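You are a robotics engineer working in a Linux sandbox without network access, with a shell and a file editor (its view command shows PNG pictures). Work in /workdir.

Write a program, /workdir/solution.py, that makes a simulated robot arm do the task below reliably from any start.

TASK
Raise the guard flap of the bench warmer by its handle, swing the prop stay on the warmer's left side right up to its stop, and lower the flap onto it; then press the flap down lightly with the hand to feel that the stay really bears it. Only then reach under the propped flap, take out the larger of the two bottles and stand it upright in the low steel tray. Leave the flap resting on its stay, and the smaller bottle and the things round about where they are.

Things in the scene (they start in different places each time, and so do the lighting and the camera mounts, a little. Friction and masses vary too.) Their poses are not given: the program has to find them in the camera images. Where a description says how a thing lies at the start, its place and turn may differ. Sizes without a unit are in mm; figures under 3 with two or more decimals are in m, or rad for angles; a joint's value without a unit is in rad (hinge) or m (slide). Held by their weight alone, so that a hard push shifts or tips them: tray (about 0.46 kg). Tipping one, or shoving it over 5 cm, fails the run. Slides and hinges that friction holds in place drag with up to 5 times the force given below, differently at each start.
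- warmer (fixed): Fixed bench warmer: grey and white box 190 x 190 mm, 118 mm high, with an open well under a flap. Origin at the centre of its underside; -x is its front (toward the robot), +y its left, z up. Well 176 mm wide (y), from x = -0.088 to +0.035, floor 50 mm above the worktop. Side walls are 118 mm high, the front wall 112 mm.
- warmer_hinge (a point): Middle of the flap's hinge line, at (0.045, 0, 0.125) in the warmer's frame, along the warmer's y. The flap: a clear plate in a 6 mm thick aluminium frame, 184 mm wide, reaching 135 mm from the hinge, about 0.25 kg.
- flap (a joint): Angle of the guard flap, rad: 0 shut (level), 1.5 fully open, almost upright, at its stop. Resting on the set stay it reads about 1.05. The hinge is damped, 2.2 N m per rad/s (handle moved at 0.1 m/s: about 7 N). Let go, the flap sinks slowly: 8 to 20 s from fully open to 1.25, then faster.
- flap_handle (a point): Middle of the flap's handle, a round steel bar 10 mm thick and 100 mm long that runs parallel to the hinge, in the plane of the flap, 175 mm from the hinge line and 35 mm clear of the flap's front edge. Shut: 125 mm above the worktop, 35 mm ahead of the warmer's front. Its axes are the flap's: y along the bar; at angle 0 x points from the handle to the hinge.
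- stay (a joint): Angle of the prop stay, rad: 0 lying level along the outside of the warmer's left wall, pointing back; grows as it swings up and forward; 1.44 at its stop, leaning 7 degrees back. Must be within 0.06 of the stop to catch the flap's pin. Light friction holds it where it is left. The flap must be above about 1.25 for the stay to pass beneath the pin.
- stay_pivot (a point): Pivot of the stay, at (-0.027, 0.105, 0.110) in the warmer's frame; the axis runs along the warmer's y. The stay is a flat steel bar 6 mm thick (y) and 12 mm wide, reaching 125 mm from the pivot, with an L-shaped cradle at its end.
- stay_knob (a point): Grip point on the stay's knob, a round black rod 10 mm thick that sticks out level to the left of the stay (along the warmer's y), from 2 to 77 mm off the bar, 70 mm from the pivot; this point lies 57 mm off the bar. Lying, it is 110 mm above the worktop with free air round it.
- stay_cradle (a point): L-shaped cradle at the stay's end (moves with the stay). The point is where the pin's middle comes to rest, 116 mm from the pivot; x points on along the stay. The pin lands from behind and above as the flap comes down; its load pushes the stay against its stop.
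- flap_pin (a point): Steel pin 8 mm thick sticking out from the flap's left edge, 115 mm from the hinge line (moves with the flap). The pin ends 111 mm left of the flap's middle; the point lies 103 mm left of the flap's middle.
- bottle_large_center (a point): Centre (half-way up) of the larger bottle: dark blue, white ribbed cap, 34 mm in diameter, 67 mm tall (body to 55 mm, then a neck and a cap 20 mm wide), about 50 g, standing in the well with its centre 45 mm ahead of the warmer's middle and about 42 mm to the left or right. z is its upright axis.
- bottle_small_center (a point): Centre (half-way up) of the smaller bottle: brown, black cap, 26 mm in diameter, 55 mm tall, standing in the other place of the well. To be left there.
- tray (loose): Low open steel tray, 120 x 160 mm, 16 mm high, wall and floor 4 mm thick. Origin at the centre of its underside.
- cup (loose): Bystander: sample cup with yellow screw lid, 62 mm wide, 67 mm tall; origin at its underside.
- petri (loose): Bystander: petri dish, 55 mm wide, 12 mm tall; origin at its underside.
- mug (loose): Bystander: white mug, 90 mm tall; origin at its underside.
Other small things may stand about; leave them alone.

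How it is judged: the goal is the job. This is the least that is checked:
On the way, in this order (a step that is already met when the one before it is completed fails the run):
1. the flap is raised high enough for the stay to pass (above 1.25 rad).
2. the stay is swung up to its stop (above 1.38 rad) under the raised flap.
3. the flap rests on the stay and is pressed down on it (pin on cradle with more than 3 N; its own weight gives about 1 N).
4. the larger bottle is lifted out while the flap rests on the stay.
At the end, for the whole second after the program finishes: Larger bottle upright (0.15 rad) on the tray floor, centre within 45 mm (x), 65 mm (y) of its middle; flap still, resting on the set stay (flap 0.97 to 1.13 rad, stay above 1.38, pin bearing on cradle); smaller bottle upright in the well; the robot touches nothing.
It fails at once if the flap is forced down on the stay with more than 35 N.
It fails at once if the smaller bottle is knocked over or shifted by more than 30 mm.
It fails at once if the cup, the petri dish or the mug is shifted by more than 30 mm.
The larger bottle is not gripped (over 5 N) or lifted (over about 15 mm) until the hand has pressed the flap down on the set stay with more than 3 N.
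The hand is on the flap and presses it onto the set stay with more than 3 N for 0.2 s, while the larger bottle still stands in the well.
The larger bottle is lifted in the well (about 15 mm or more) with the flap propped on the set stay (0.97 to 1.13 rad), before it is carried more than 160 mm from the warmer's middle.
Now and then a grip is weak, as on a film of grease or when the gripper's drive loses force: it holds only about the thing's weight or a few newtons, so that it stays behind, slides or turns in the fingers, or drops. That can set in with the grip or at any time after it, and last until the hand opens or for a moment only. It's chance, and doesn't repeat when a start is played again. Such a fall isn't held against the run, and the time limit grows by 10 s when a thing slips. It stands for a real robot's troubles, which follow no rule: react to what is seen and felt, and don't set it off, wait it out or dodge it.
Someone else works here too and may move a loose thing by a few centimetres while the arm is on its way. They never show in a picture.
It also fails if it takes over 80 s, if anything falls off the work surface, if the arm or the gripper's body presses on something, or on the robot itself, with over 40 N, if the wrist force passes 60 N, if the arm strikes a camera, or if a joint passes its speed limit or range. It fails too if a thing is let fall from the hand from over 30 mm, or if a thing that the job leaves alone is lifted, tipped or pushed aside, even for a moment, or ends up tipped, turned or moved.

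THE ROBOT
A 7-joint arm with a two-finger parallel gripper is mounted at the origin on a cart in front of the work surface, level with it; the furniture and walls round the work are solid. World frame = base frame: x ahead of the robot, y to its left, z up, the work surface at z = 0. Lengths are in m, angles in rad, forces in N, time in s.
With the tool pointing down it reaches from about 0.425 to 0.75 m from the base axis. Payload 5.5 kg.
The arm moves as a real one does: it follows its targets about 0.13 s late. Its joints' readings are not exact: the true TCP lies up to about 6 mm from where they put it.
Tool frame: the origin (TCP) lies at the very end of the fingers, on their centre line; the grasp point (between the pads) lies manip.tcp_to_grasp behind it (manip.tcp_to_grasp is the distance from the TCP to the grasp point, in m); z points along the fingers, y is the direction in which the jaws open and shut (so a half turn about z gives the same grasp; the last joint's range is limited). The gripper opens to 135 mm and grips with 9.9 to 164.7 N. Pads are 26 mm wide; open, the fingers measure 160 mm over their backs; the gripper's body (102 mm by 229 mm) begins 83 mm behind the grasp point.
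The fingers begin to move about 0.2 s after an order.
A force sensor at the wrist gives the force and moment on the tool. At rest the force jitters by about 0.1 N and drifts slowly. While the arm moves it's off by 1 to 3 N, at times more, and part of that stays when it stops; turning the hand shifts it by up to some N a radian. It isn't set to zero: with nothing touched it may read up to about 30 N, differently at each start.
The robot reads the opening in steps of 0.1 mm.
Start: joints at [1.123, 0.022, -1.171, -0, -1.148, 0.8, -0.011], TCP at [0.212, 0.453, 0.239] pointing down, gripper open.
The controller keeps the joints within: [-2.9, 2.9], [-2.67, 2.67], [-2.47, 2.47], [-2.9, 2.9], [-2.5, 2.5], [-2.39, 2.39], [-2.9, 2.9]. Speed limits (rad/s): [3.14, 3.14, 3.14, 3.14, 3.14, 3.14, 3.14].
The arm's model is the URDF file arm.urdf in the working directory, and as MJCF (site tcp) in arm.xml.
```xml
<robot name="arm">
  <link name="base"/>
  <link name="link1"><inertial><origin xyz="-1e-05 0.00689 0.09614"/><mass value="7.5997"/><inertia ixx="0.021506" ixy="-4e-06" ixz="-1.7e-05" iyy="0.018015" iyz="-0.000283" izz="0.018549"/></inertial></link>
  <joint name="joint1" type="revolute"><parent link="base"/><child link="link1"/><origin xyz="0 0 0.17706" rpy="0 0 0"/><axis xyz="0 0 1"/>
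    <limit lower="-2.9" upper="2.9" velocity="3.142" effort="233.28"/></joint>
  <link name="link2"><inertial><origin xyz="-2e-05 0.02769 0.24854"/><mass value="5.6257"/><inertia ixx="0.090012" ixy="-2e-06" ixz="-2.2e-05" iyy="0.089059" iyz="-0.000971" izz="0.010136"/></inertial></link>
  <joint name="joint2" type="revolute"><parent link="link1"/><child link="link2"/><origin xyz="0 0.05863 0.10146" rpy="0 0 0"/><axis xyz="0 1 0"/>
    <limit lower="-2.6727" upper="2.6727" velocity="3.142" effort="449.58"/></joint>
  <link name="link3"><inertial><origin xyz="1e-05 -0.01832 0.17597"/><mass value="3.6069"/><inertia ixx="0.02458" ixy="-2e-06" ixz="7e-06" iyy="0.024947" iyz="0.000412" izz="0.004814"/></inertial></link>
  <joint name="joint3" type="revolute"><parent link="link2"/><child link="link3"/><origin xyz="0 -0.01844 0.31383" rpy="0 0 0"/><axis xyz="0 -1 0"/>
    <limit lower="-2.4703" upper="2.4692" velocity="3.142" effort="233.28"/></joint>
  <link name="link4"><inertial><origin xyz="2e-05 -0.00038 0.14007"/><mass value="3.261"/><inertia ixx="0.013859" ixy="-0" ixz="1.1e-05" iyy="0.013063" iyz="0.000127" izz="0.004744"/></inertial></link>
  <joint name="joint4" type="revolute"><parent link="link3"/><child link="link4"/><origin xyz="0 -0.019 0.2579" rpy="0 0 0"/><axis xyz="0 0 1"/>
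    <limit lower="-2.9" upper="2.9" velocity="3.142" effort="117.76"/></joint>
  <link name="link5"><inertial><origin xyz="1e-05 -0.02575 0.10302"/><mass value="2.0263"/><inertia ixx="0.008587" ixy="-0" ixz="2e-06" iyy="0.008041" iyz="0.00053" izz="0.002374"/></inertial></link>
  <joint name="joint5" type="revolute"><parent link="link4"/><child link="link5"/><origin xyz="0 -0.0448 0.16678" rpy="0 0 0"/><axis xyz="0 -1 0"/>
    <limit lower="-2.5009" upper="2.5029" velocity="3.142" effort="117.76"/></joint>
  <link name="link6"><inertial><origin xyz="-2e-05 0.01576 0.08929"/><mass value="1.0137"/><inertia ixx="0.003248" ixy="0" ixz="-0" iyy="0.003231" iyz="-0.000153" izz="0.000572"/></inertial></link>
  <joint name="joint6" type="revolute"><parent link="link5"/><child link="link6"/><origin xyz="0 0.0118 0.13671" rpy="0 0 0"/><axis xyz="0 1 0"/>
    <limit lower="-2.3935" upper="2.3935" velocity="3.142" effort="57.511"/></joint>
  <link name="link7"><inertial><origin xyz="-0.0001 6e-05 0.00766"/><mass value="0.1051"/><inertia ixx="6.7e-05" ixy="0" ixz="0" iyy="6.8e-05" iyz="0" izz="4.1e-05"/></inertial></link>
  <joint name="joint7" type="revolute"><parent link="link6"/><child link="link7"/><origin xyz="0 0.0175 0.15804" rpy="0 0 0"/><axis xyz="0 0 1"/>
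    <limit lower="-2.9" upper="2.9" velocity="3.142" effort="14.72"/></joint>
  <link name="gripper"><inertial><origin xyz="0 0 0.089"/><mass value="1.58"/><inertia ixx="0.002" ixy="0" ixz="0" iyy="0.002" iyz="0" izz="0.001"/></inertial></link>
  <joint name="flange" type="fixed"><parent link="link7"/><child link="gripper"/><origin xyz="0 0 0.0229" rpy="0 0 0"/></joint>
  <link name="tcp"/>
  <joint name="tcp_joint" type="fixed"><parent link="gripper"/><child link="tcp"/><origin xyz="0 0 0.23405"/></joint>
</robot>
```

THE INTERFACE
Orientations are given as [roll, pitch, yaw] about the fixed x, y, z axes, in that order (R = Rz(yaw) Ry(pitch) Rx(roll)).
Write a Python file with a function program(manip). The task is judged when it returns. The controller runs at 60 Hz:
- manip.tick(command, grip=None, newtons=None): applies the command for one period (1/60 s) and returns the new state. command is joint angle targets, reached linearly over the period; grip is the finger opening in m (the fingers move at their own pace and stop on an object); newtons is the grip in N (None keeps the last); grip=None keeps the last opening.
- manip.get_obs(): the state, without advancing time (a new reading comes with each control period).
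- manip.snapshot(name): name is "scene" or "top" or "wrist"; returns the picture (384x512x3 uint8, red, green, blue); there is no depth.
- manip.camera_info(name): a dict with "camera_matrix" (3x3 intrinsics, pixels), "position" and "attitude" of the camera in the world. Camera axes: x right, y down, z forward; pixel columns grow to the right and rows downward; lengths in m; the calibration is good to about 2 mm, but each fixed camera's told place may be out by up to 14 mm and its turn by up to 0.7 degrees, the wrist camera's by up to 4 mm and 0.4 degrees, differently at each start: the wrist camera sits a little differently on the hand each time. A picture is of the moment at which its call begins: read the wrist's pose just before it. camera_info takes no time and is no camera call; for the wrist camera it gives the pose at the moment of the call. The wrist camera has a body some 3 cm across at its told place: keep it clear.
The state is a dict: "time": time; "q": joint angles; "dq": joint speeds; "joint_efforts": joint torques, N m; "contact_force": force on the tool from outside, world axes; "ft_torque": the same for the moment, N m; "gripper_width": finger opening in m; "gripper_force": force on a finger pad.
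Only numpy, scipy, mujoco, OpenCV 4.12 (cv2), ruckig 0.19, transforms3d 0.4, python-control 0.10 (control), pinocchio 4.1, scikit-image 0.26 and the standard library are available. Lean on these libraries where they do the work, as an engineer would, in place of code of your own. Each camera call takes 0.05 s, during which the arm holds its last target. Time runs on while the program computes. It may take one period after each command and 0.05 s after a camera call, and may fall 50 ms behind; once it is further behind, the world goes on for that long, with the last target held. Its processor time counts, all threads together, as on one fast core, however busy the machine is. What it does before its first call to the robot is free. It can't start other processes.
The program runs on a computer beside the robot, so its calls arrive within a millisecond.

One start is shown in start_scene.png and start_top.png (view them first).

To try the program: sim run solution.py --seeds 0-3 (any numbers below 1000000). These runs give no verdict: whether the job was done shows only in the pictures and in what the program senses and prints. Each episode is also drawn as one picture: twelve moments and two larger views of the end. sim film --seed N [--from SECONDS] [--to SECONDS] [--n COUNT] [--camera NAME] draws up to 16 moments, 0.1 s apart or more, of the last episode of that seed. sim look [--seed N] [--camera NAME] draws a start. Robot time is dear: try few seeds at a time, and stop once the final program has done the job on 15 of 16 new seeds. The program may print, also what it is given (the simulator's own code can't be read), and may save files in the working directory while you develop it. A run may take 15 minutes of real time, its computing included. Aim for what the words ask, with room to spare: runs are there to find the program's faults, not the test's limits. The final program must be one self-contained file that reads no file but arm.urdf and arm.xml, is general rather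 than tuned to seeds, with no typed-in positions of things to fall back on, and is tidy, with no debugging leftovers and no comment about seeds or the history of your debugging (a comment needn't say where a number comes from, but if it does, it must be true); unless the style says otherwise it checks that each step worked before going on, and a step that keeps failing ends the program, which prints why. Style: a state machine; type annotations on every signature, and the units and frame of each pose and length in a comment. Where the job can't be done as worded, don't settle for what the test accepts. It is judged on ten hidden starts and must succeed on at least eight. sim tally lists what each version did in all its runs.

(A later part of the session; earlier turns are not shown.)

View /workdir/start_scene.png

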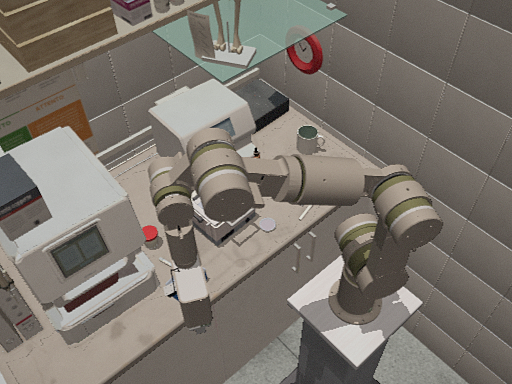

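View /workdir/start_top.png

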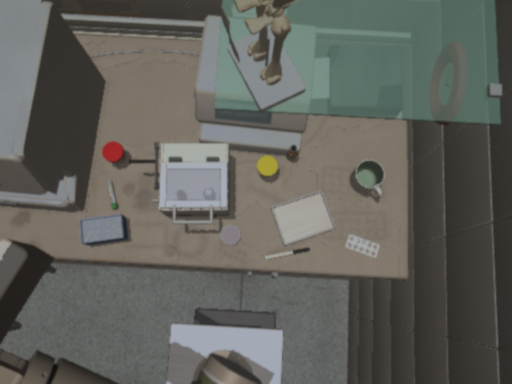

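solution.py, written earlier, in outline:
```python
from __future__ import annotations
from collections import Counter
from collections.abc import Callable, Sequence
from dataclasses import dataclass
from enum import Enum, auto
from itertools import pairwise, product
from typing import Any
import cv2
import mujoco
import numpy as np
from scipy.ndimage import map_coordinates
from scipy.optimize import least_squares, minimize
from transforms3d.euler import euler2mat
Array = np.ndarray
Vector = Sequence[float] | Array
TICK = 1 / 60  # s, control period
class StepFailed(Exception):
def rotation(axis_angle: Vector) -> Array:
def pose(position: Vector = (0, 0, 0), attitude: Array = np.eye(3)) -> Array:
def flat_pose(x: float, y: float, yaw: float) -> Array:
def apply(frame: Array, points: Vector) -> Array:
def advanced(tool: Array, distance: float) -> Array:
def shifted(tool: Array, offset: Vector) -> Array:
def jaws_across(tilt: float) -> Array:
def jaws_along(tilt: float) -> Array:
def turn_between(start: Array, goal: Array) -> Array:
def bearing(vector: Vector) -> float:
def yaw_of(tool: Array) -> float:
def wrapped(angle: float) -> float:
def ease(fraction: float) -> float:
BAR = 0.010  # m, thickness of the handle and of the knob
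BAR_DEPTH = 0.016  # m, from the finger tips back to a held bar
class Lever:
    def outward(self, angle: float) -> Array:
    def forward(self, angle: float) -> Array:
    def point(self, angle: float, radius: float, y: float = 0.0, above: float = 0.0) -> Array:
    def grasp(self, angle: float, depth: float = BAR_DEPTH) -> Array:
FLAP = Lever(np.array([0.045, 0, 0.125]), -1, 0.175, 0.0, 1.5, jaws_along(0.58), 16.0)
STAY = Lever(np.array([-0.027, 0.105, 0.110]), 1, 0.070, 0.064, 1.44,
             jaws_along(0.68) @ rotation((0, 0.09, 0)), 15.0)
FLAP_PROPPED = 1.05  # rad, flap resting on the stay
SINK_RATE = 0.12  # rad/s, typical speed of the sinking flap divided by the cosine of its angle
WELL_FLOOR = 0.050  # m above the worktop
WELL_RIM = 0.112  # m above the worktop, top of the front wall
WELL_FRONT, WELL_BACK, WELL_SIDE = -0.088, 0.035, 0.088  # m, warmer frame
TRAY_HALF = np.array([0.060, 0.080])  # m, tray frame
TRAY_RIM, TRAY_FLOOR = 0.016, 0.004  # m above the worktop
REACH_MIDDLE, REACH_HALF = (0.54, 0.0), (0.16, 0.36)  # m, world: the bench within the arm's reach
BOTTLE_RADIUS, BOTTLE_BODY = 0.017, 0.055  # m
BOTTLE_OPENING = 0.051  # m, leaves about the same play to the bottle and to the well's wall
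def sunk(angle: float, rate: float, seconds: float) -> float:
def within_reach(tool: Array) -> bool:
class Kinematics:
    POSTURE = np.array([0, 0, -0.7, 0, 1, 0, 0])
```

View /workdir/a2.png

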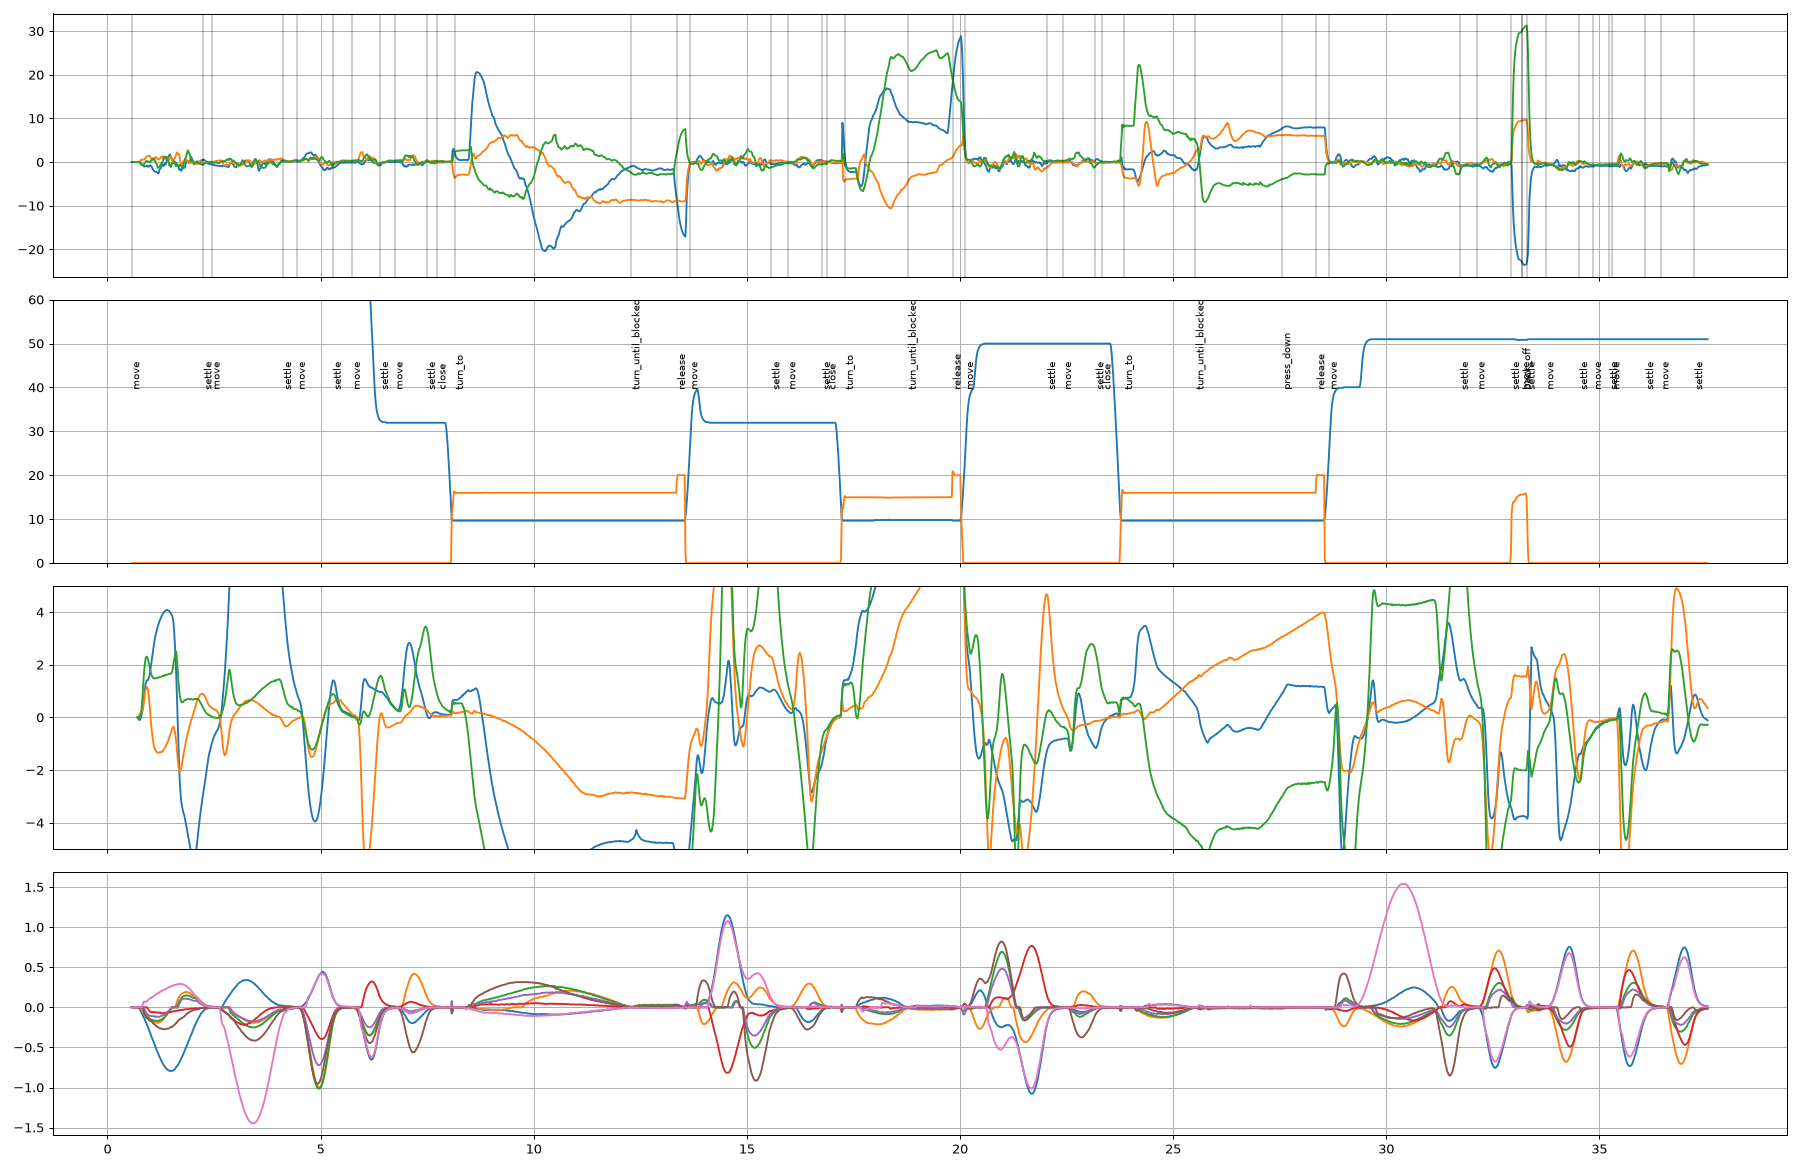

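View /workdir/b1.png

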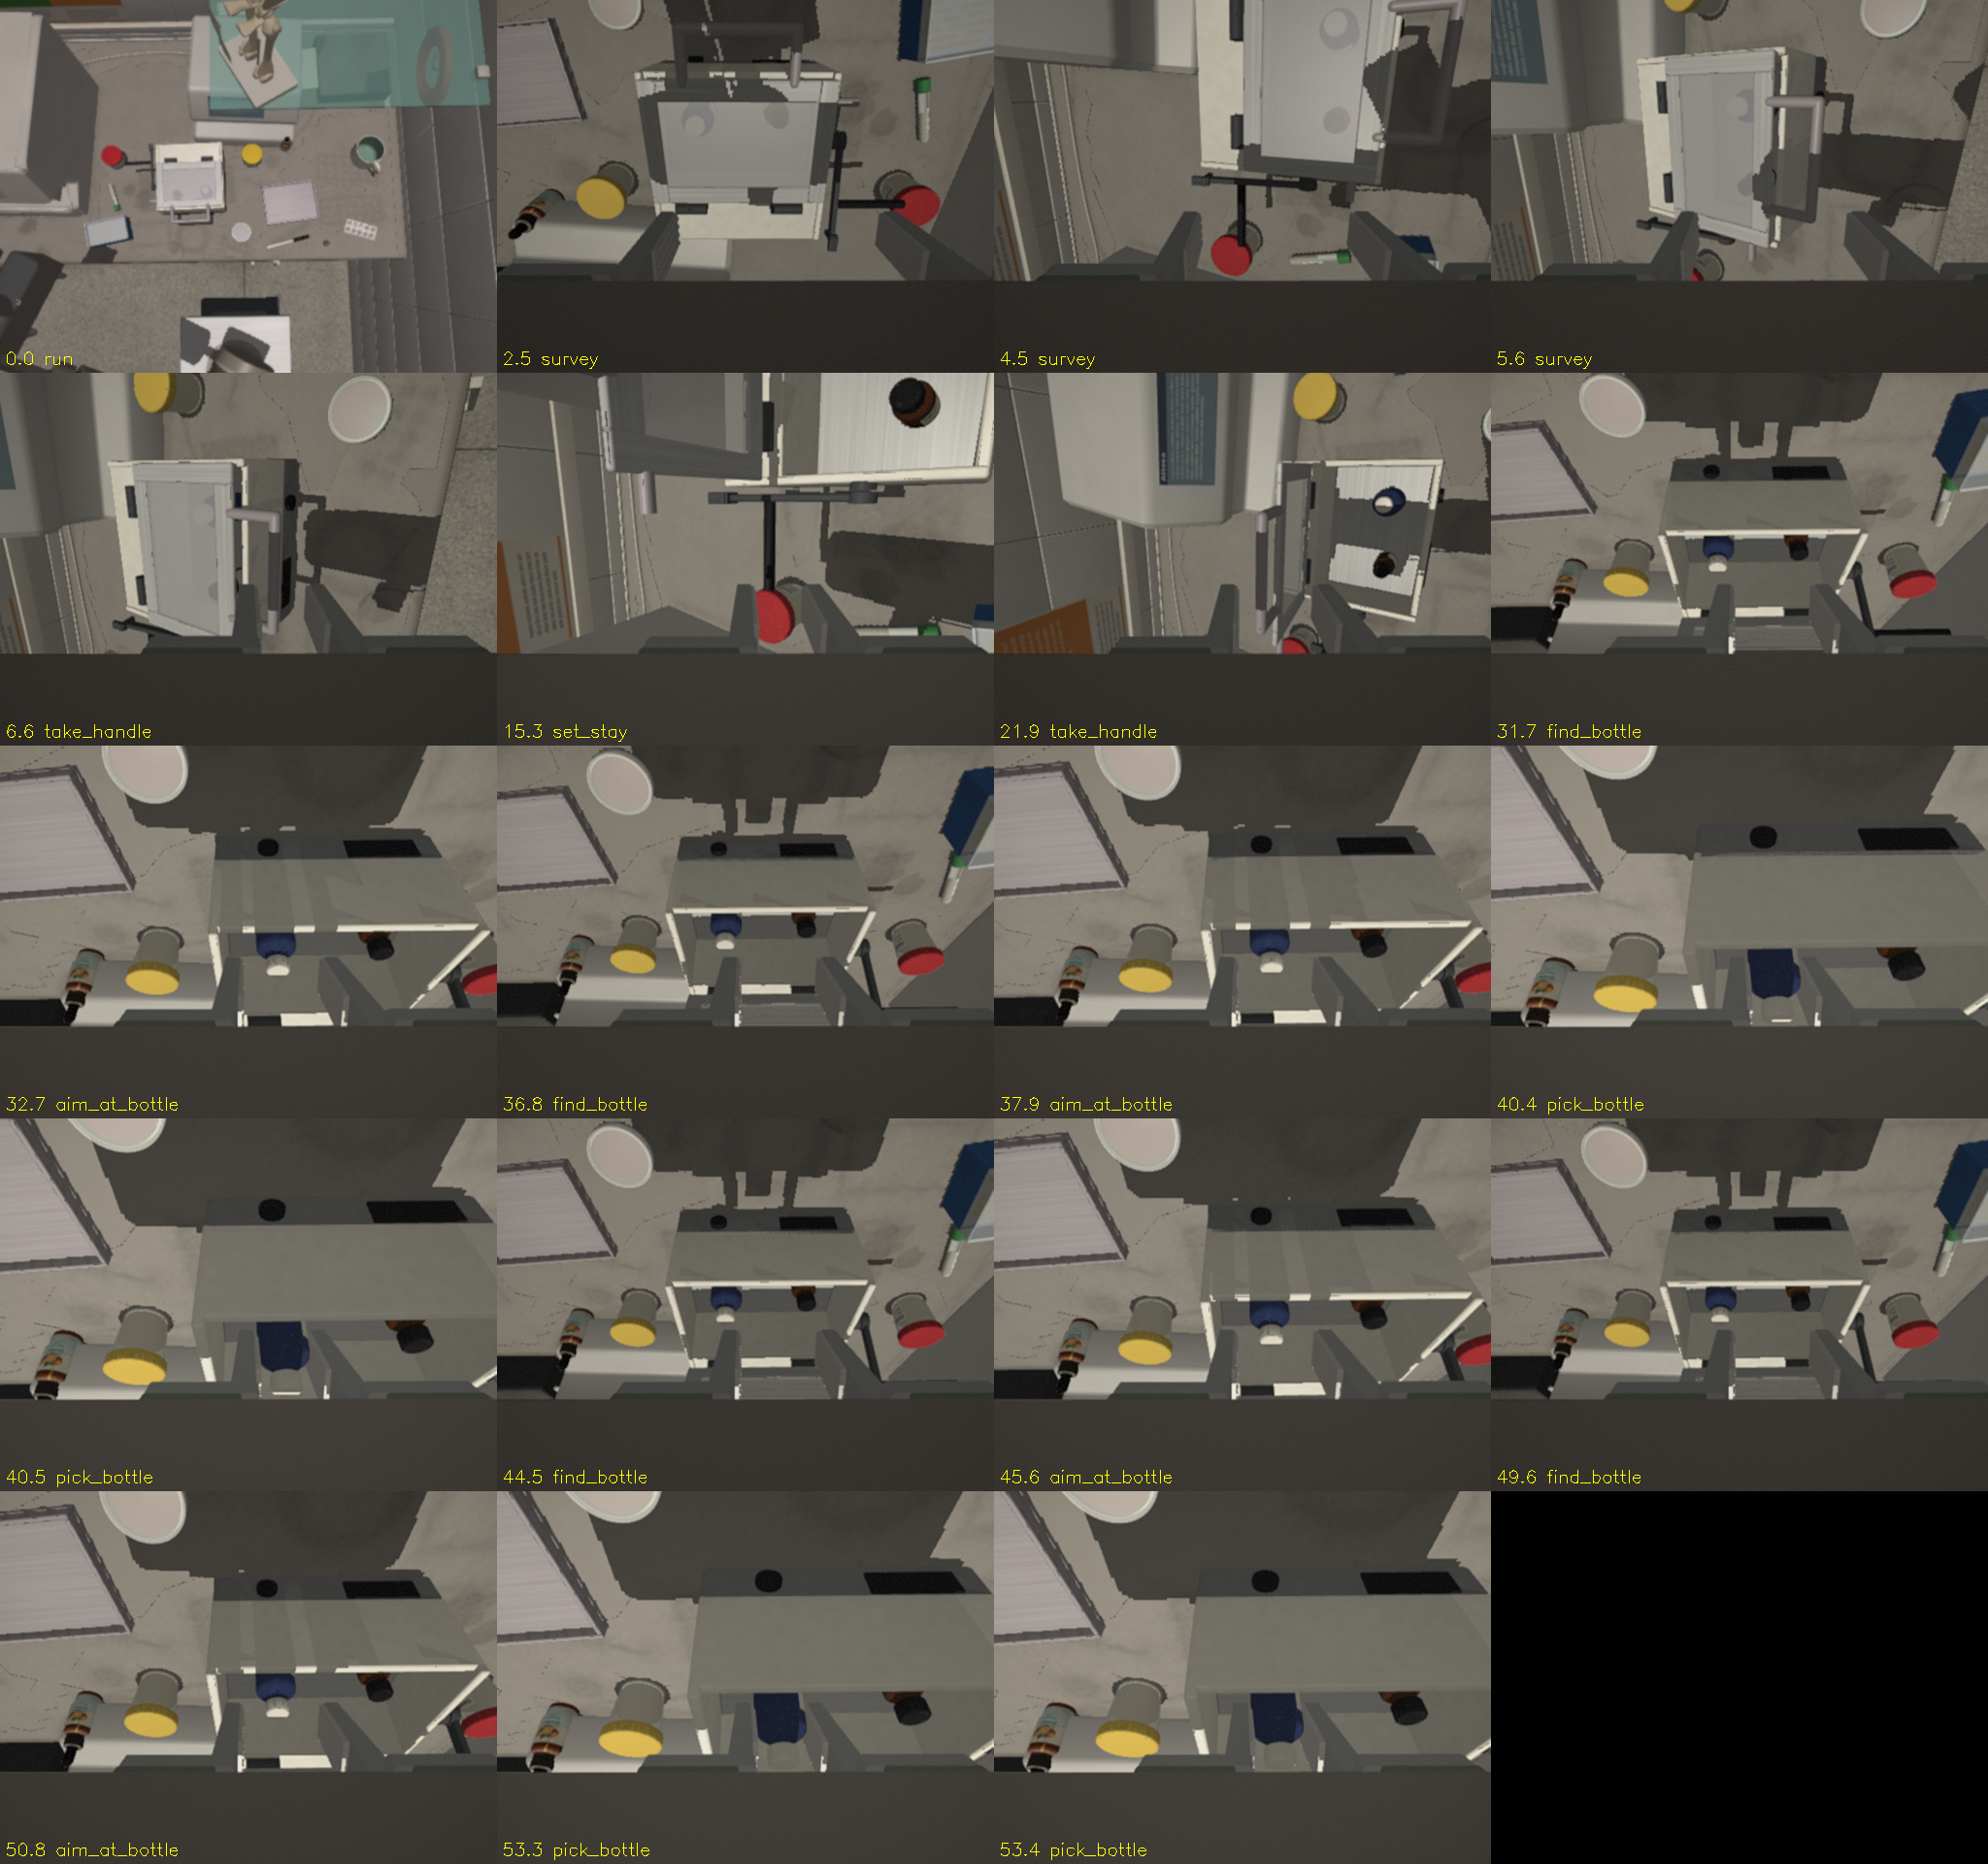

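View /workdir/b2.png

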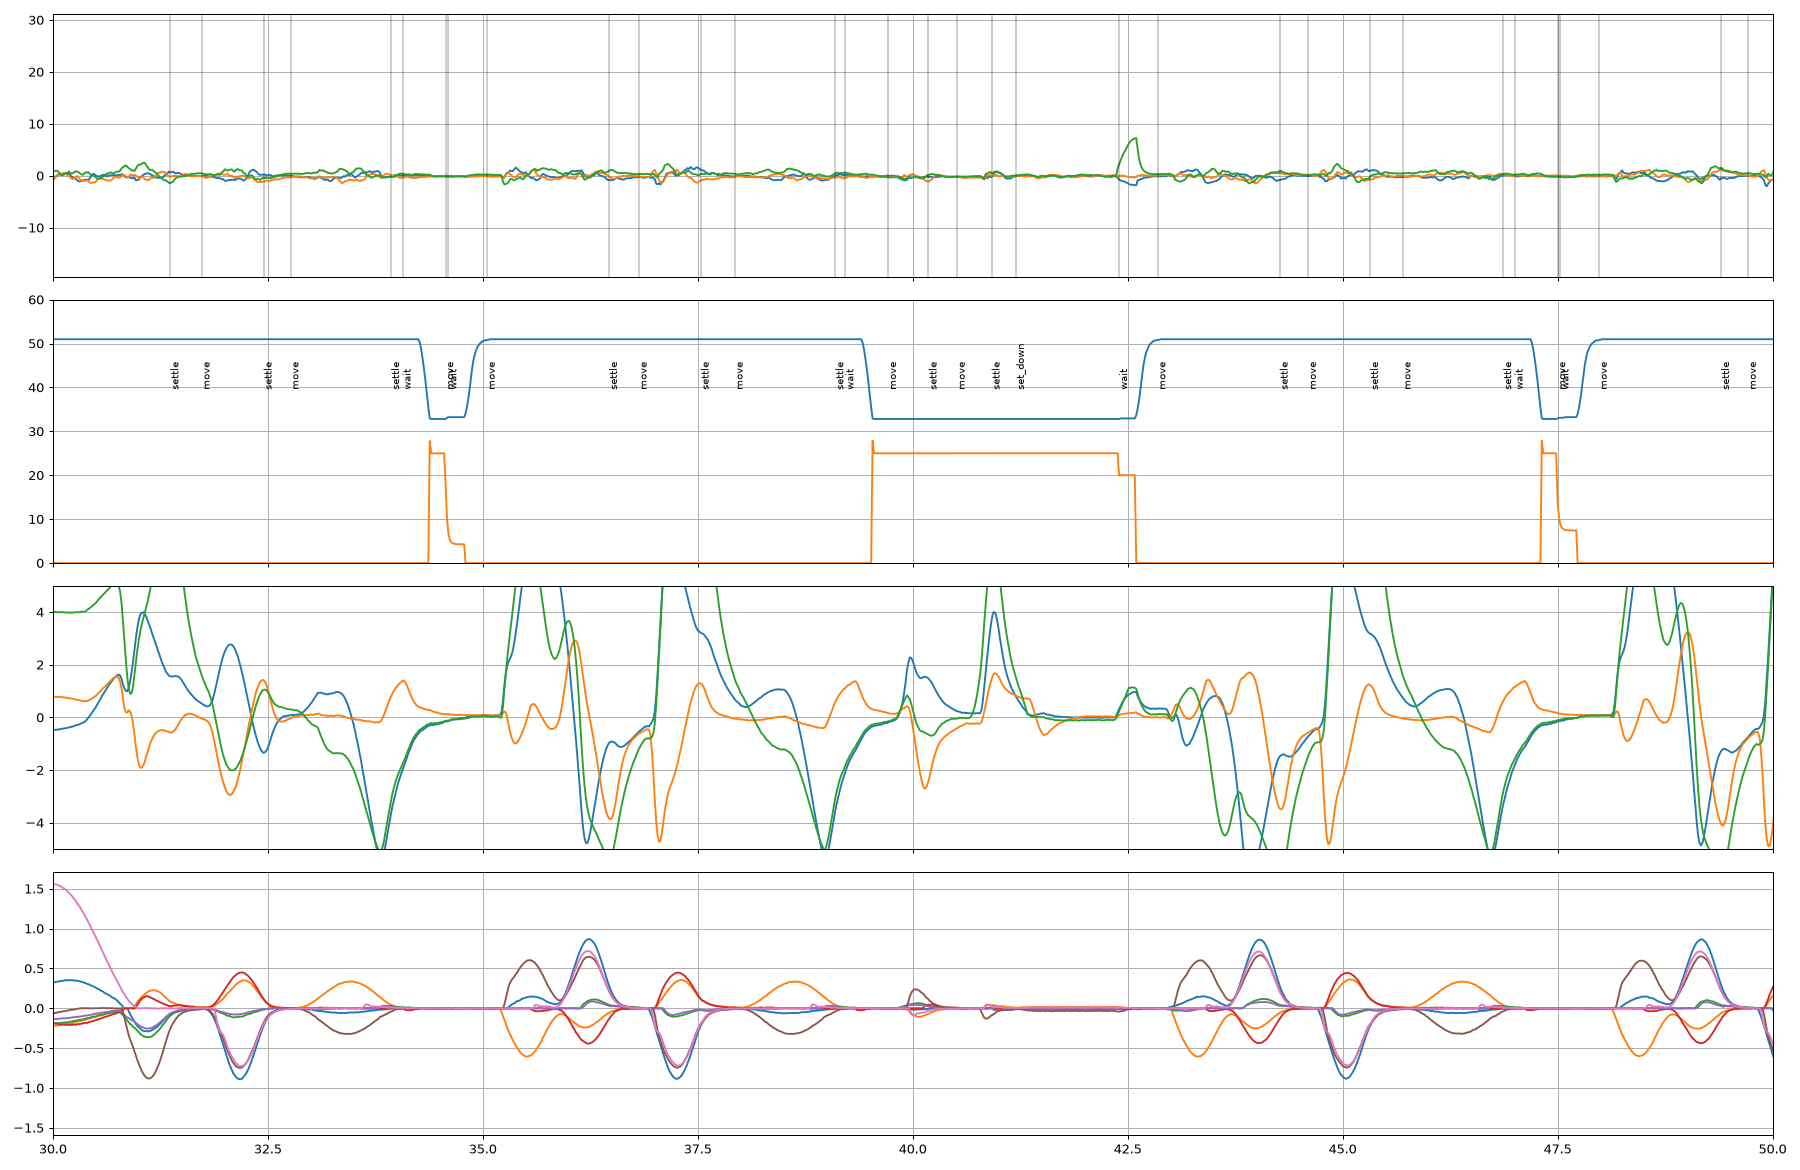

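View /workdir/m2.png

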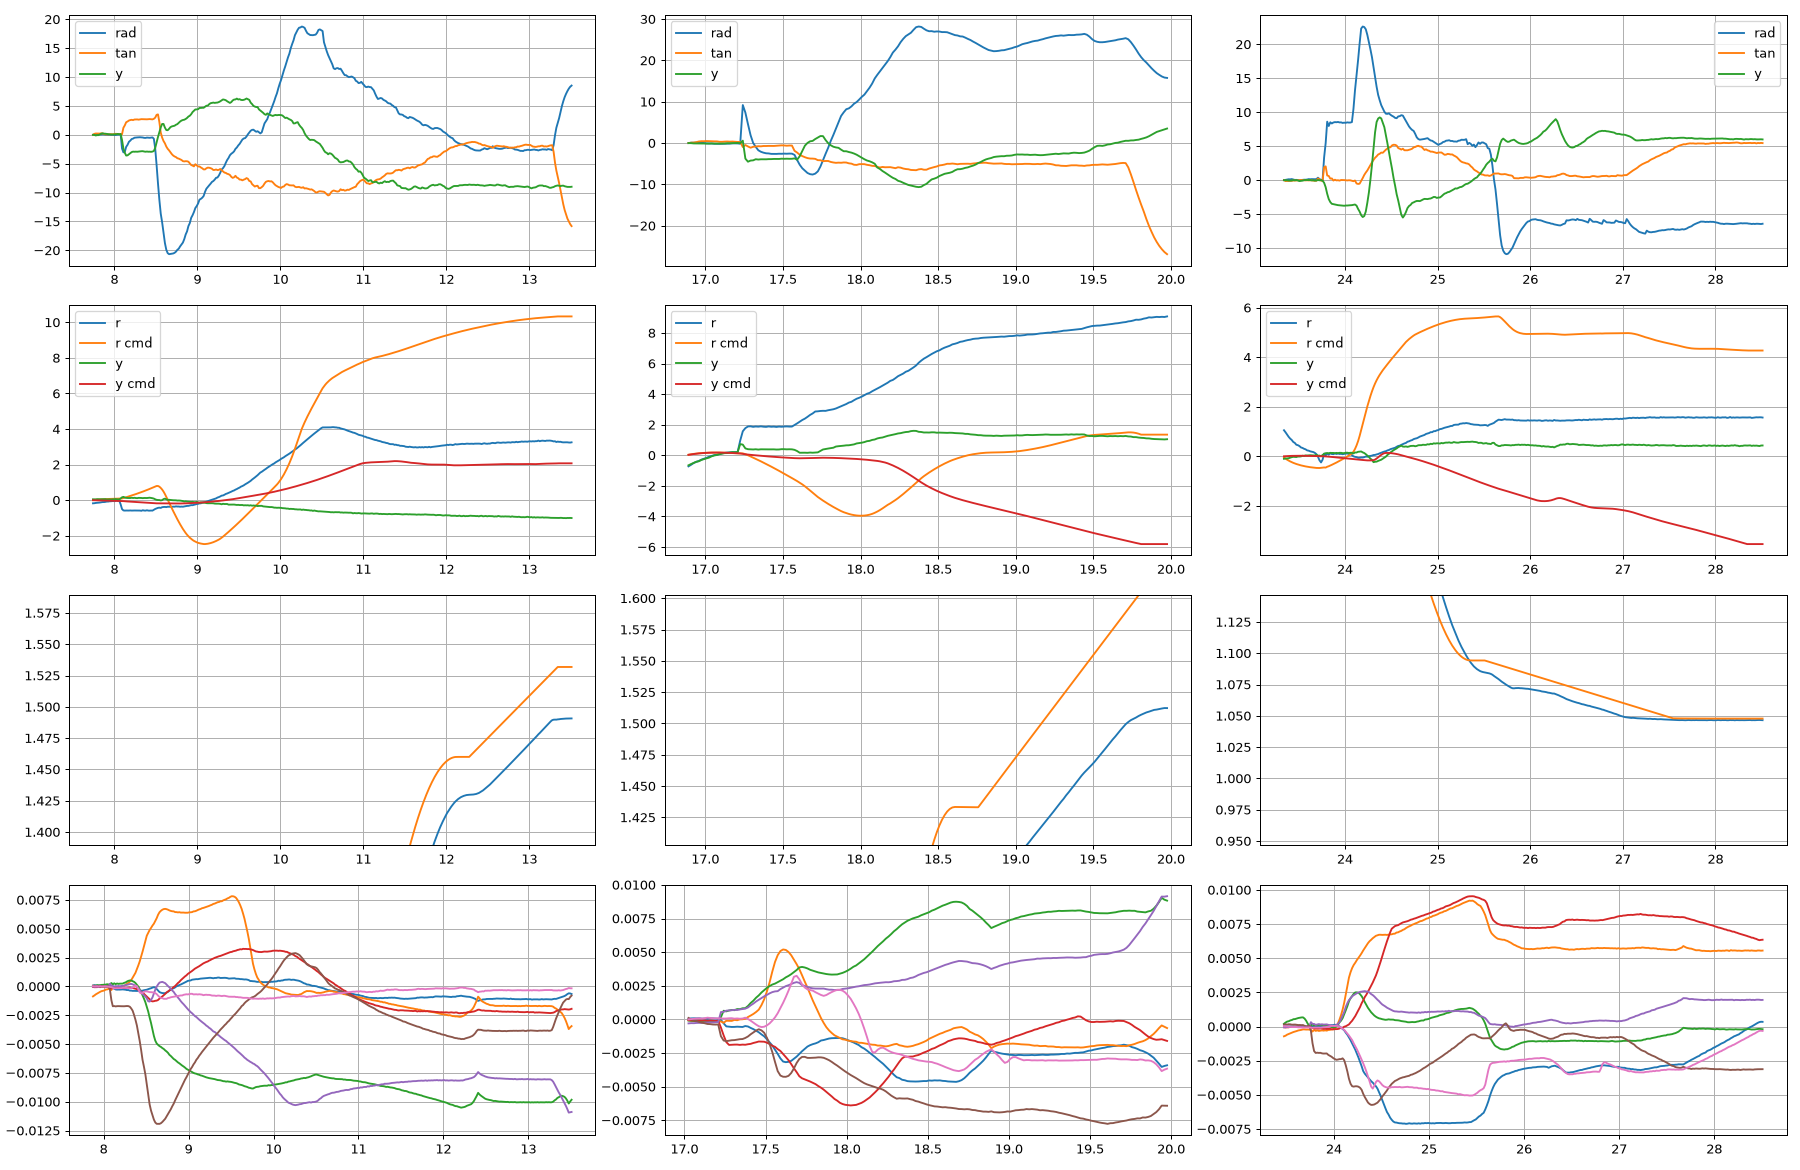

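```bash
cd /workdir; cat > pool.py <<'E'
import solution as S
from solution import *
import pickle,sys
np.set_printoptions(precision=4,suppress=True,linewidth=170)
k=Kinematics(); D=[pickle.load(open(f'd/{n}.pkl','rb')) for n in ('r12965','r84386','r65044','r55524')]
outs=[]
for d,st in zip(D,(.043,.313,.235,.199)):
    V=[View(r[2],r[3],r[4],r[5],r[6],r[7]) for r in d['rec']]
    for i in (5,):
        v=V[i]; cam=np.linalg.inv(d['warmer'])@v.camera
        E=Edges(housing_rods()+knob_rods(st)+handle_rods(1.485)+[Rod((-.09,.095,.118),(.03,.095,.118)),Rod((-.09,.088,.118),(.03,.088,.118)),Rod((-.027,.1,.11),(-.027,.11,.11),.008)],.003)
        im=cv2.convertScaleAbs(cv2.resize(v.image[:270,80:,::-1],None,fx=2.3,fy=2.3,interpolation=cv2.INTER_CUBIC),alpha=1.5)
        for u,col in ((E.seen_from(v.matrix,cam)[0],(0,0,255)),(Edges(finger_rods(v.width),.002).seen_from(v.matrix,d['mount'])[0],(0,255,0))):
            for p in u: cv2.circle(im,tuple((((p-[80,0]+.5)*2.3-.5)*8).astype(int)),8,col,-1,shift=3)
        outs.append(im)
    v=V[7]; s=v.smooth; b=(s[...,2]-s[...,:2].max(2))/(s[...,2]+10); c=v.pixels(apply(d['warmer'],(-.05,-.042,.098))).astype(int)
    print('blue',b[c[1]-3:c[1]+3,c[0]-5:c[0]+5].mean(),'bg',np.percentile(b,[50,90]),'body',s[320:].mean((0,1)),'median',np.median(s[:260],axis=(0,1)))
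cv2.imwrite('m.png',np.vstack([np.hstack(outs[:2]),np.hstack(outs[2:])]))
E
python pool.py; python - <<'E'
import cv2,numpy as np
o=[]
for s in range(100,171):
    im=cv2.GaussianBlur(cv2.imread(f'/workdir/d/w{s}.png')[...,::-1].astype('f4'),(0,0),.6); body=im[320:].mean((0,1)); f=lambda s:(s[...,2]-s[...,:2].max(2))/(s[...,2]+10)
    b=f(im); w=f(im*body.mean()/body); R=(slice(100,220),slice(60,190))
    o.append([np.percentile(b[R],96),np.percentile(b[:200,300:],90),np.percentile(w[R],96),np.percentile(w[:200,300:],90)])
o=np.array(o);print(o.min(0),o.max(0),o.std(0))
E
```

View /workdir/m.png

```text
blue 0.3298113 bg [-0.1146 -0.0298] body [50.8125 48.0079 43.5425] median [99.4544 96.6981 88.9494]
blue 0.22398745 bg [-0.2049 -0.1177] body [54.9954 49.9983 43.3958] median [115.976  106.1024  92.5552]
blue 0.33495376 bg [-0.1483 -0.0594] body [48.1634 44.6863 39.8913] median [112.7581 106.616   97.7621]
blue 0.32594663 bg [-0.1391 -0.0606] body [54.171 50.605 45.712] median [115.0456 108.4037  97.4078]
[ 0.1420148  -0.24894907  0.21961533 -0.00695203] [ 0.34304816 -0.00160149  0.38193953  0.13562813] [0.05086271 0.05870354 0.0422168  0.03193902]
```

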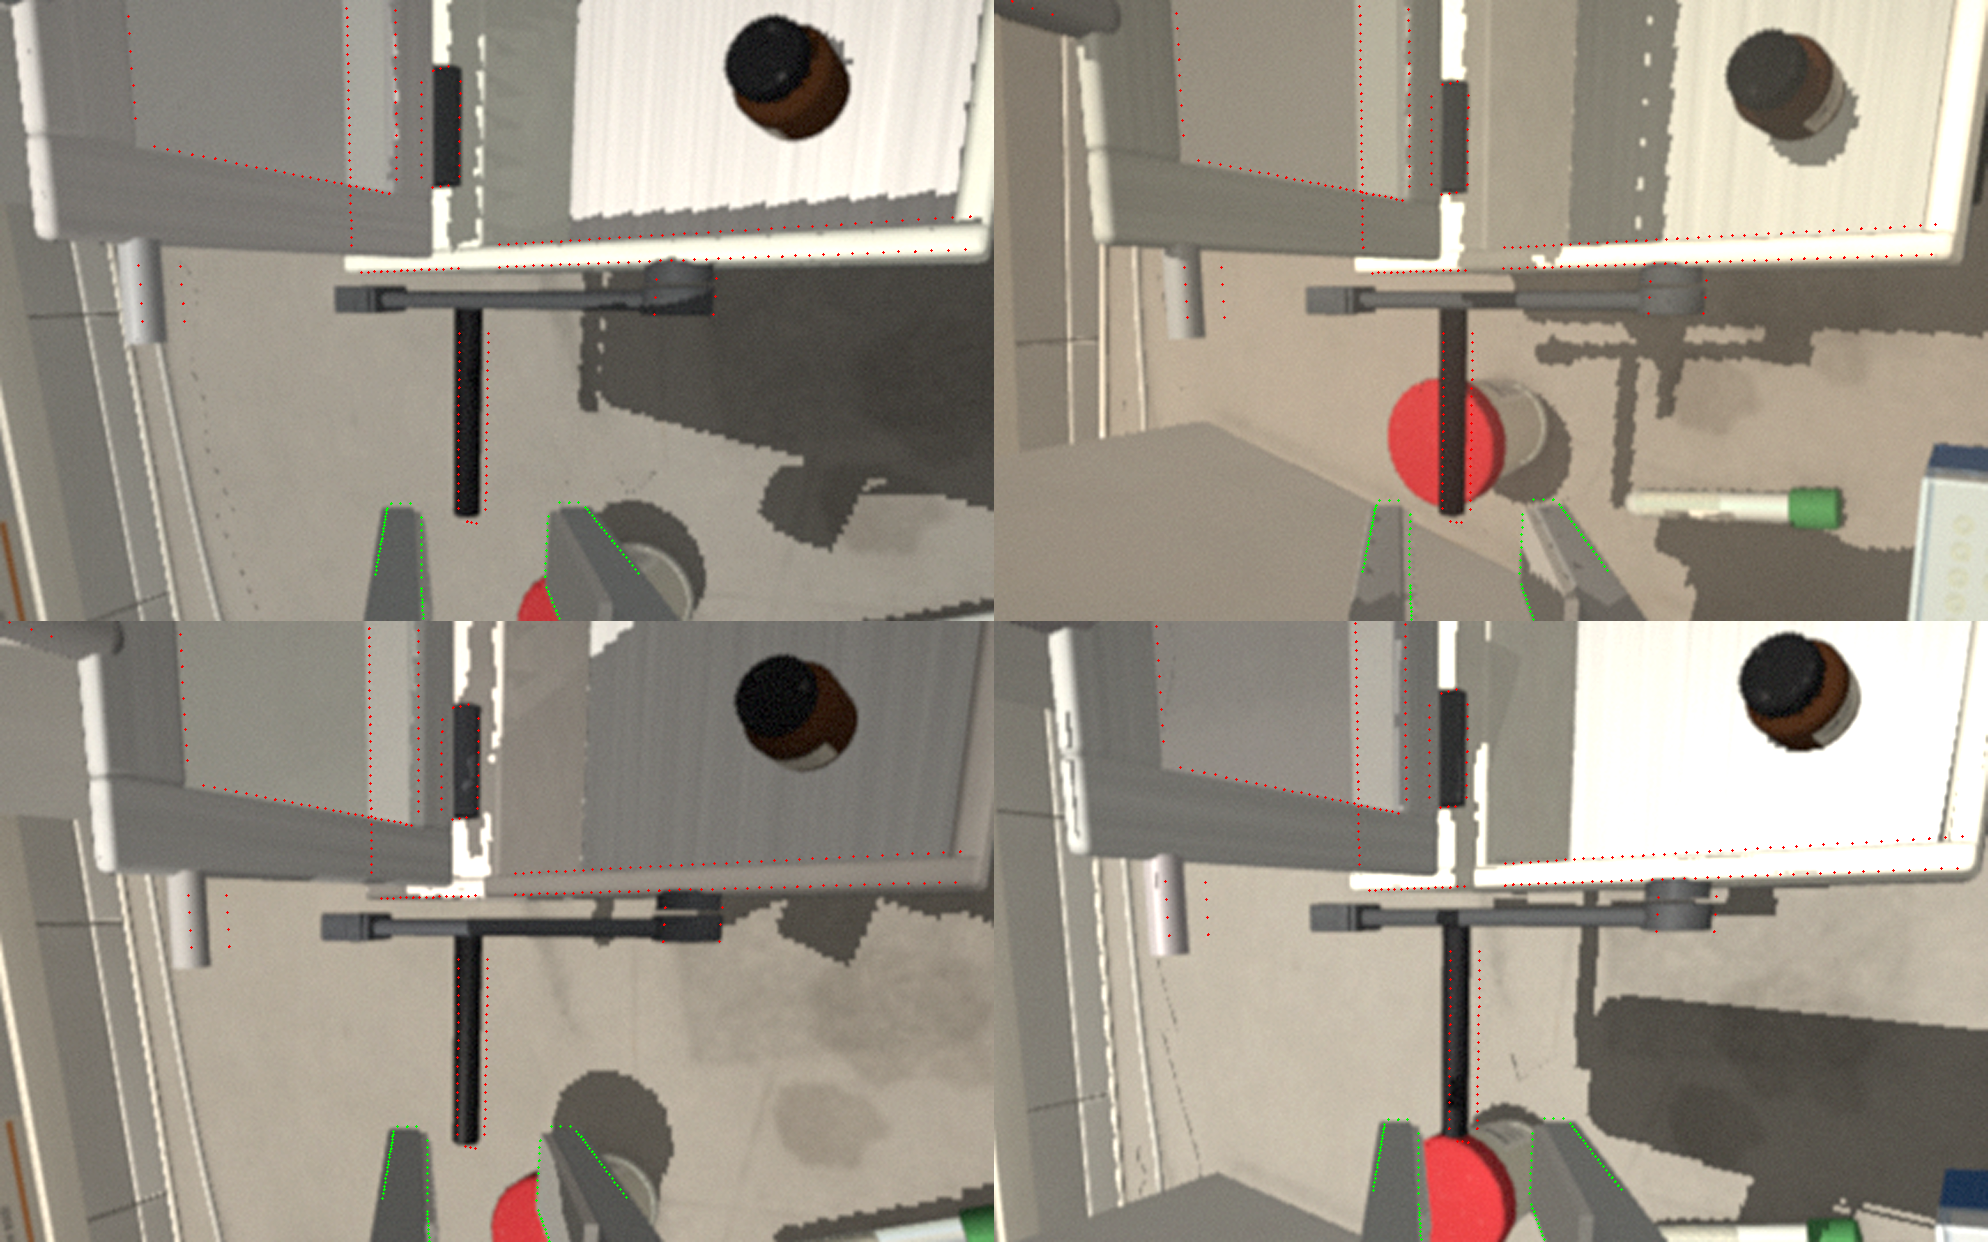

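```bash
cd /workdir; cat > pool.py <<'E'
import solution as S
from solution import *
import pickle,sys
np.set_printoptions(precision=4,suppress=True,linewidth=170)
k=Kinematics(); D=[pickle.load(open(f'd/{n}.pkl','rb')) for n in ('r12965','r84386','r65044','r55524')]
names='f fy cx cy bz bx by0 by1 wy wr0 wr1 wz kr kend krad hrad fx fz fin fout sag wz0'.split()
g0=np.array([0,0,0,0,.130,.045,.035,.070,.0745,.026,.116,.003,.07,.08,.005,.005,.012,0,.0003,0,0,0])
gs=np.array([.02,.005,3,3,.003,.002,.002,.002,.002,.002,.002,.002,.0001,.002,.001,.001,.002,.002,.001,.001,3e-4,1e-5])
for a in sys.argv[1:]:
    gs[names.index(a)]*=1e-3
def rods(g,stay,flap,up):
    G=dict(zip(names,g)); at=lambda r,y,h=0:FLAP.point(flap,r,y,h); sp=lambda r,y:STAY.point(stay,r,y)
    R=[Rod(at(.175,-.04),at(.175,.04),G['hrad']),Rod(at(.115,.098),at(.115,.109),.004),Rod(sp(G['kr'],.012),sp(G['kr'],.075),G['krad'],True),Rod(sp(.068,G['kend']),sp(.072,G['kend']))]
    if not up:
      R+=[Rod((.095,-.085,.118),(.095,.085,.118))]+[Rod(at(G[r],-.07,G['wz']),at(G[r],.07,G['wz'])) for r in('wr0','wr1')]
      for s in(-1,1):
        R+=[Rod(at(.145,s*.05),at(.167,s*.05),G['hrad']),Rod(at(.03,s*G['wy'],G['wz']),at(.112,s*G['wy'],G['wz'])),Rod((.046,s*.095,.118),(.09,s*.095,.118)),Rod((G['bx'],s*.039,G['bz']),(G['bx'],s*.067,G['bz']),.006,True)]+[Rod((.042,s*G[y],.13),(.048,s*G[y],.13)) for y in('by0','by1')]
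    else: R+=[Rod((-.08,.088,.118),(.03,.088,.118)),Rod((.07,.095,.118),(.09,.095,.118)),Rod((.095,.089,.118),(.095,.094,.118))]
    return Edges(R)
def frods(g,w):
    G=dict(zip(names,g)); R=[]
    for s in(-1,1):
        for a,b in(((G['fx'],.0035,G['fz']),(G['fx'],.009,G['fz'])),((G['fx'],.01+G['fout'],-.004),(G['fx'],.012+G['fout'],-.045)),((-.011,G['fin'],-.001),(.008,G['fin'],-.001)),((-.013,G['fin'],-.004),(-.013,G['fin'],-.03))):
            R.append(Rod((a[0],s*(w/2+a[1]),a[2]),(b[0],s*(w/2+b[1]),b[2])))
    return Edges(R,.003)
def grav(q): k.data.qpos[:]=q; mujoco.mj_forward(k.model,k.data); return k.data.qfrc_bias.copy()*np.array([0,.3,.6,1,1,2,0])
VS=[[View(r[2],r[3],r[4],r[5],r[6],r[7]) for r in d['rec'][1:6]] for d in D]
for V in VS:
    for v in V: v.g=grav(v.q)
ss=np.r_[Eyes.SPREAD,.02]; ss[4]=.001
X0=[np.r_[d['warmer'][:2,3],bearing(d['warmer'][:,0]),st,0,np.zeros(13),1.495] for d,st in zip(D,(.043,.313,.235,.199))]
X=[x.copy() for x in X0]
for x,d in zip(X,D): x[5:8]=(d['mount']-d['told'])[:3,3]; x[8:11]=cv2.Rodrigues(d['told'][:3,:3].T@d['mount'][:3,:3])[0].ravel(); x[11:18]=d['je']
def outl(g,x,d,V):
    mount=shifted(d['told'],x[5:8])@pose(attitude=rotation(x[8:11])); P=[]; E=[rods(g,x[3],x[4],0),rods(g,x[3],x[18],1)]
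    for i,v in enumerate(V):
        K=v.matrix.copy(); K[0,0]*=1+g[0]; K[1,1]*=1+g[0]+g[1]; K[:2,2]+=g[2:4]
        cam=np.linalg.inv(shifted(flat_pose(*x[:3]),(0,0,g[-1])))@k.tool(v.q+x[11:18]-g[-2]*v.g)@mount; e=E[i==4]; h=frods(g,v.width)
        P+=[(e,v,*e.seen_from(K,cam),0),(h,v,*h.seen_from(K,mount),1)]
    return P
g=g0.copy()
for reach in (4,3,3,2,2,2):
    A=[];b=[];med=[]
    for n,(x,d,V) in enumerate(zip(X,D,VS)):
        M=[]
        for e,v,px,nn,f in outl(g,x,d,V):
            h,w=e.match(v,px,nn,reach); M.append((h,nn,w*(1 if f else v.shows(px))))
        h,nn,w=map(np.concatenate,zip(*M)); res=lambda g,x:((np.vstack([p[2] for p in outl(g,x,d,V)])-h)*nn).sum(1)
        r=res(g,x); med.append(np.median(abs(r[w>0]))); w=w/np.sqrt(1+(3*r/reach)**2); J=np.zeros((len(r),len(g)+19*4))
        for i in range(len(g)): J[:,i]=(res(g+1e-3*gs*np.eye(len(g))[i],x)-r)/1e-3
        for i in range(19): J[:,len(g)+19*n+i]=(res(g,x+1e-3*ss*np.eye(19)[i])-r)/1e-3
        A.append(J*w[:,None]); b.append(-r*w)
    z=np.concatenate([(g-g0)/gs]+[(x-x0)/ss for x,x0 in zip(X,X0)]); A=np.vstack(A+[1.5*np.eye(len(z))]); s=1.3*np.linalg.lstsq(A,np.r_[np.concatenate(b),-1.5*z],rcond=None)[0]
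    g=g+s[:len(g)]*gs; X=[x+s[len(g)+19*n:][:19]*ss for n,x in enumerate(X)]
print(np.array(med)); print(dict(zip(names,g.round(5).tolist())))
for x,d in zip(X,D):
    print(x); L=d['log']; t=[i for i in range(1,len(L)) if L[i][1]['gripper_width']<.011<=L[i-1][1]['gripper_width']]
    for i,lv,a in ((t[0],FLAP,0),(t[1],STAY,x[3])):
        q=L[i+12][1]['q']; T=np.linalg.inv(shifted(flat_pose(*x[:3]),(0,0,g[-1])))@k.tool(q+x[11:18]-g[-2]*grav(q)); print('   bar in tool',apply(np.linalg.inv(T),lv.point(a,lv.radius,lv.grip_y))*1e3,end='')
    print()
E
python pool.py & python pool.py sag f fy cx cy > o2.txt; wait; cat o2.txt
```

```text
[0.3714 0.4476 0.3518 0.3781]
{'f': -0.00095, 'fy': 0.00126, 'cx': -2.00564, 'cy': 0.82891, 'bz': 0.12968, 'bx': 0.04524, 'by0': 0.03433, 'by1': 0.06965, 'wy': 0.07484, 'wr0': 0.02546, 'wr1': 0.11522, 'wz': 0.00285, 'kr': 0.07001, 'kend': 0.07722, 'krad': 0.00468, 'hrad': 0.00484, 'fx': 0.01268, 'fz': -0.00148, 'fin': 0.00061, 'fout': 0.00173, 'sag': -7e-05, 'wz0': 0.0}
[ 0.5675  0.123  -0.1713  0.0691  0.0003  0.0026 -0.001   0.0011 -0.0004 -0.0027  0.007  -0.      0.0011 -0.0012  0.0035  0.0005 -0.0009  0.0017  1.4859]
   bar in tool [ -0.2375   1.2494 -12.6711]   bar in tool [  0.3993   0.2415 -16.6259]
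[ 0.5654  0.1742  0.1633  0.326   0.0002  0.0015  0.0019  0.0002  0.0023  0.0008  0.004  -0.      0.0008  0.0003  0.0017  0.0008 -0.0014  0.0016  1.4825]
   bar in tool [ -1.0963   1.471  -15.2126]   bar in tool [  0.6322   0.7987 -15.5075]
[ 0.5548  0.1245 -0.1472  0.2975  0.0003  0.0033  0.0003 -0.0006  0.0004 -0.0084  0.0004 -0.      0.      0.      0.0027 -0.0003 -0.0004  0.0016  1.4816]
   bar in tool [  0.0451   1.5717 -13.6402]   bar in tool [  1.5055   0.6444 -21.0424]
[ 0.5489  0.1198  0.0321  0.2628  0.0002  0.0002  0.0002  0.0017 -0.0001 -0.0039  0.0047 -0.      0.0012 -0.0012  0.0017  0.0008 -0.0008  0.0017  1.4878]
   bar in tool [ -0.3918   1.0936 -15.5967]   bar in tool [  1.0022   0.3292 -19.7833]
[0.3892 0.4145 0.3572 0.4049]
{'f': -0.0, 'fy': -0.0, 'cx': -3e-05, 'cy': 1e-05, 'bz': 0.12962, 'bx': 0.0452, 'by0': 0.03426, 'by1': 0.06953, 'wy': 0.07461, 'wr0': 0.02563, 'wr1': 0.11528, 'wz': 0.00306, 'kr': 0.07003, 'kend': 0.07741, 'krad': 0.00468, 'hrad': 0.0049, 'fx': 0.0128, 'fz': -0.00181, 'fin': 0.00064, 'fout': 0.00172, 'sag': -0.0, 'wz0': 0.0}
[ 0.5671  0.1228 -0.1713  0.064   0.0003  0.003  -0.0006  0.001   0.0005  0.0017  0.0073 -0.      0.0003 -0.0001  0.0033  0.0007 -0.0012  0.0016  1.4793]
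   bar in tool [  0.0429   1.24   -12.9612]   bar in tool [  0.5791   0.0147 -16.925 ]
[ 0.5646  0.1737  0.1627  0.3173  0.0002  0.002   0.0026 -0.0001  0.0032  0.0037  0.0048 -0.      0.0001  0.001   0.0016  0.001  -0.0014  0.0018  1.4752]
   bar in tool [ -0.933    1.4049 -15.9294]   bar in tool [  0.7353   0.5245 -15.8622]
[ 0.554   0.1244 -0.1481  0.2827  0.0004  0.0038  0.0009 -0.0009  0.0013 -0.0053  0.0012 -0.     -0.0007  0.0009  0.0029 -0.     -0.0005  0.0018  1.4973]
   bar in tool [  0.0965   1.5553 -14.278 ]   bar in tool [  1.5385   0.4545 -20.9683]
[ 0.548   0.1196  0.0319  0.2522  0.0003  0.0007  0.0008  0.0015  0.0005 -0.0006  0.0046 -0.      0.0004 -0.0005  0.0022  0.0007 -0.0011  0.0013  1.4793]
   bar in tool [ -0.284    0.9965 -16.2946]   bar in tool [  0.8874   0.1079 -20.0574]
```

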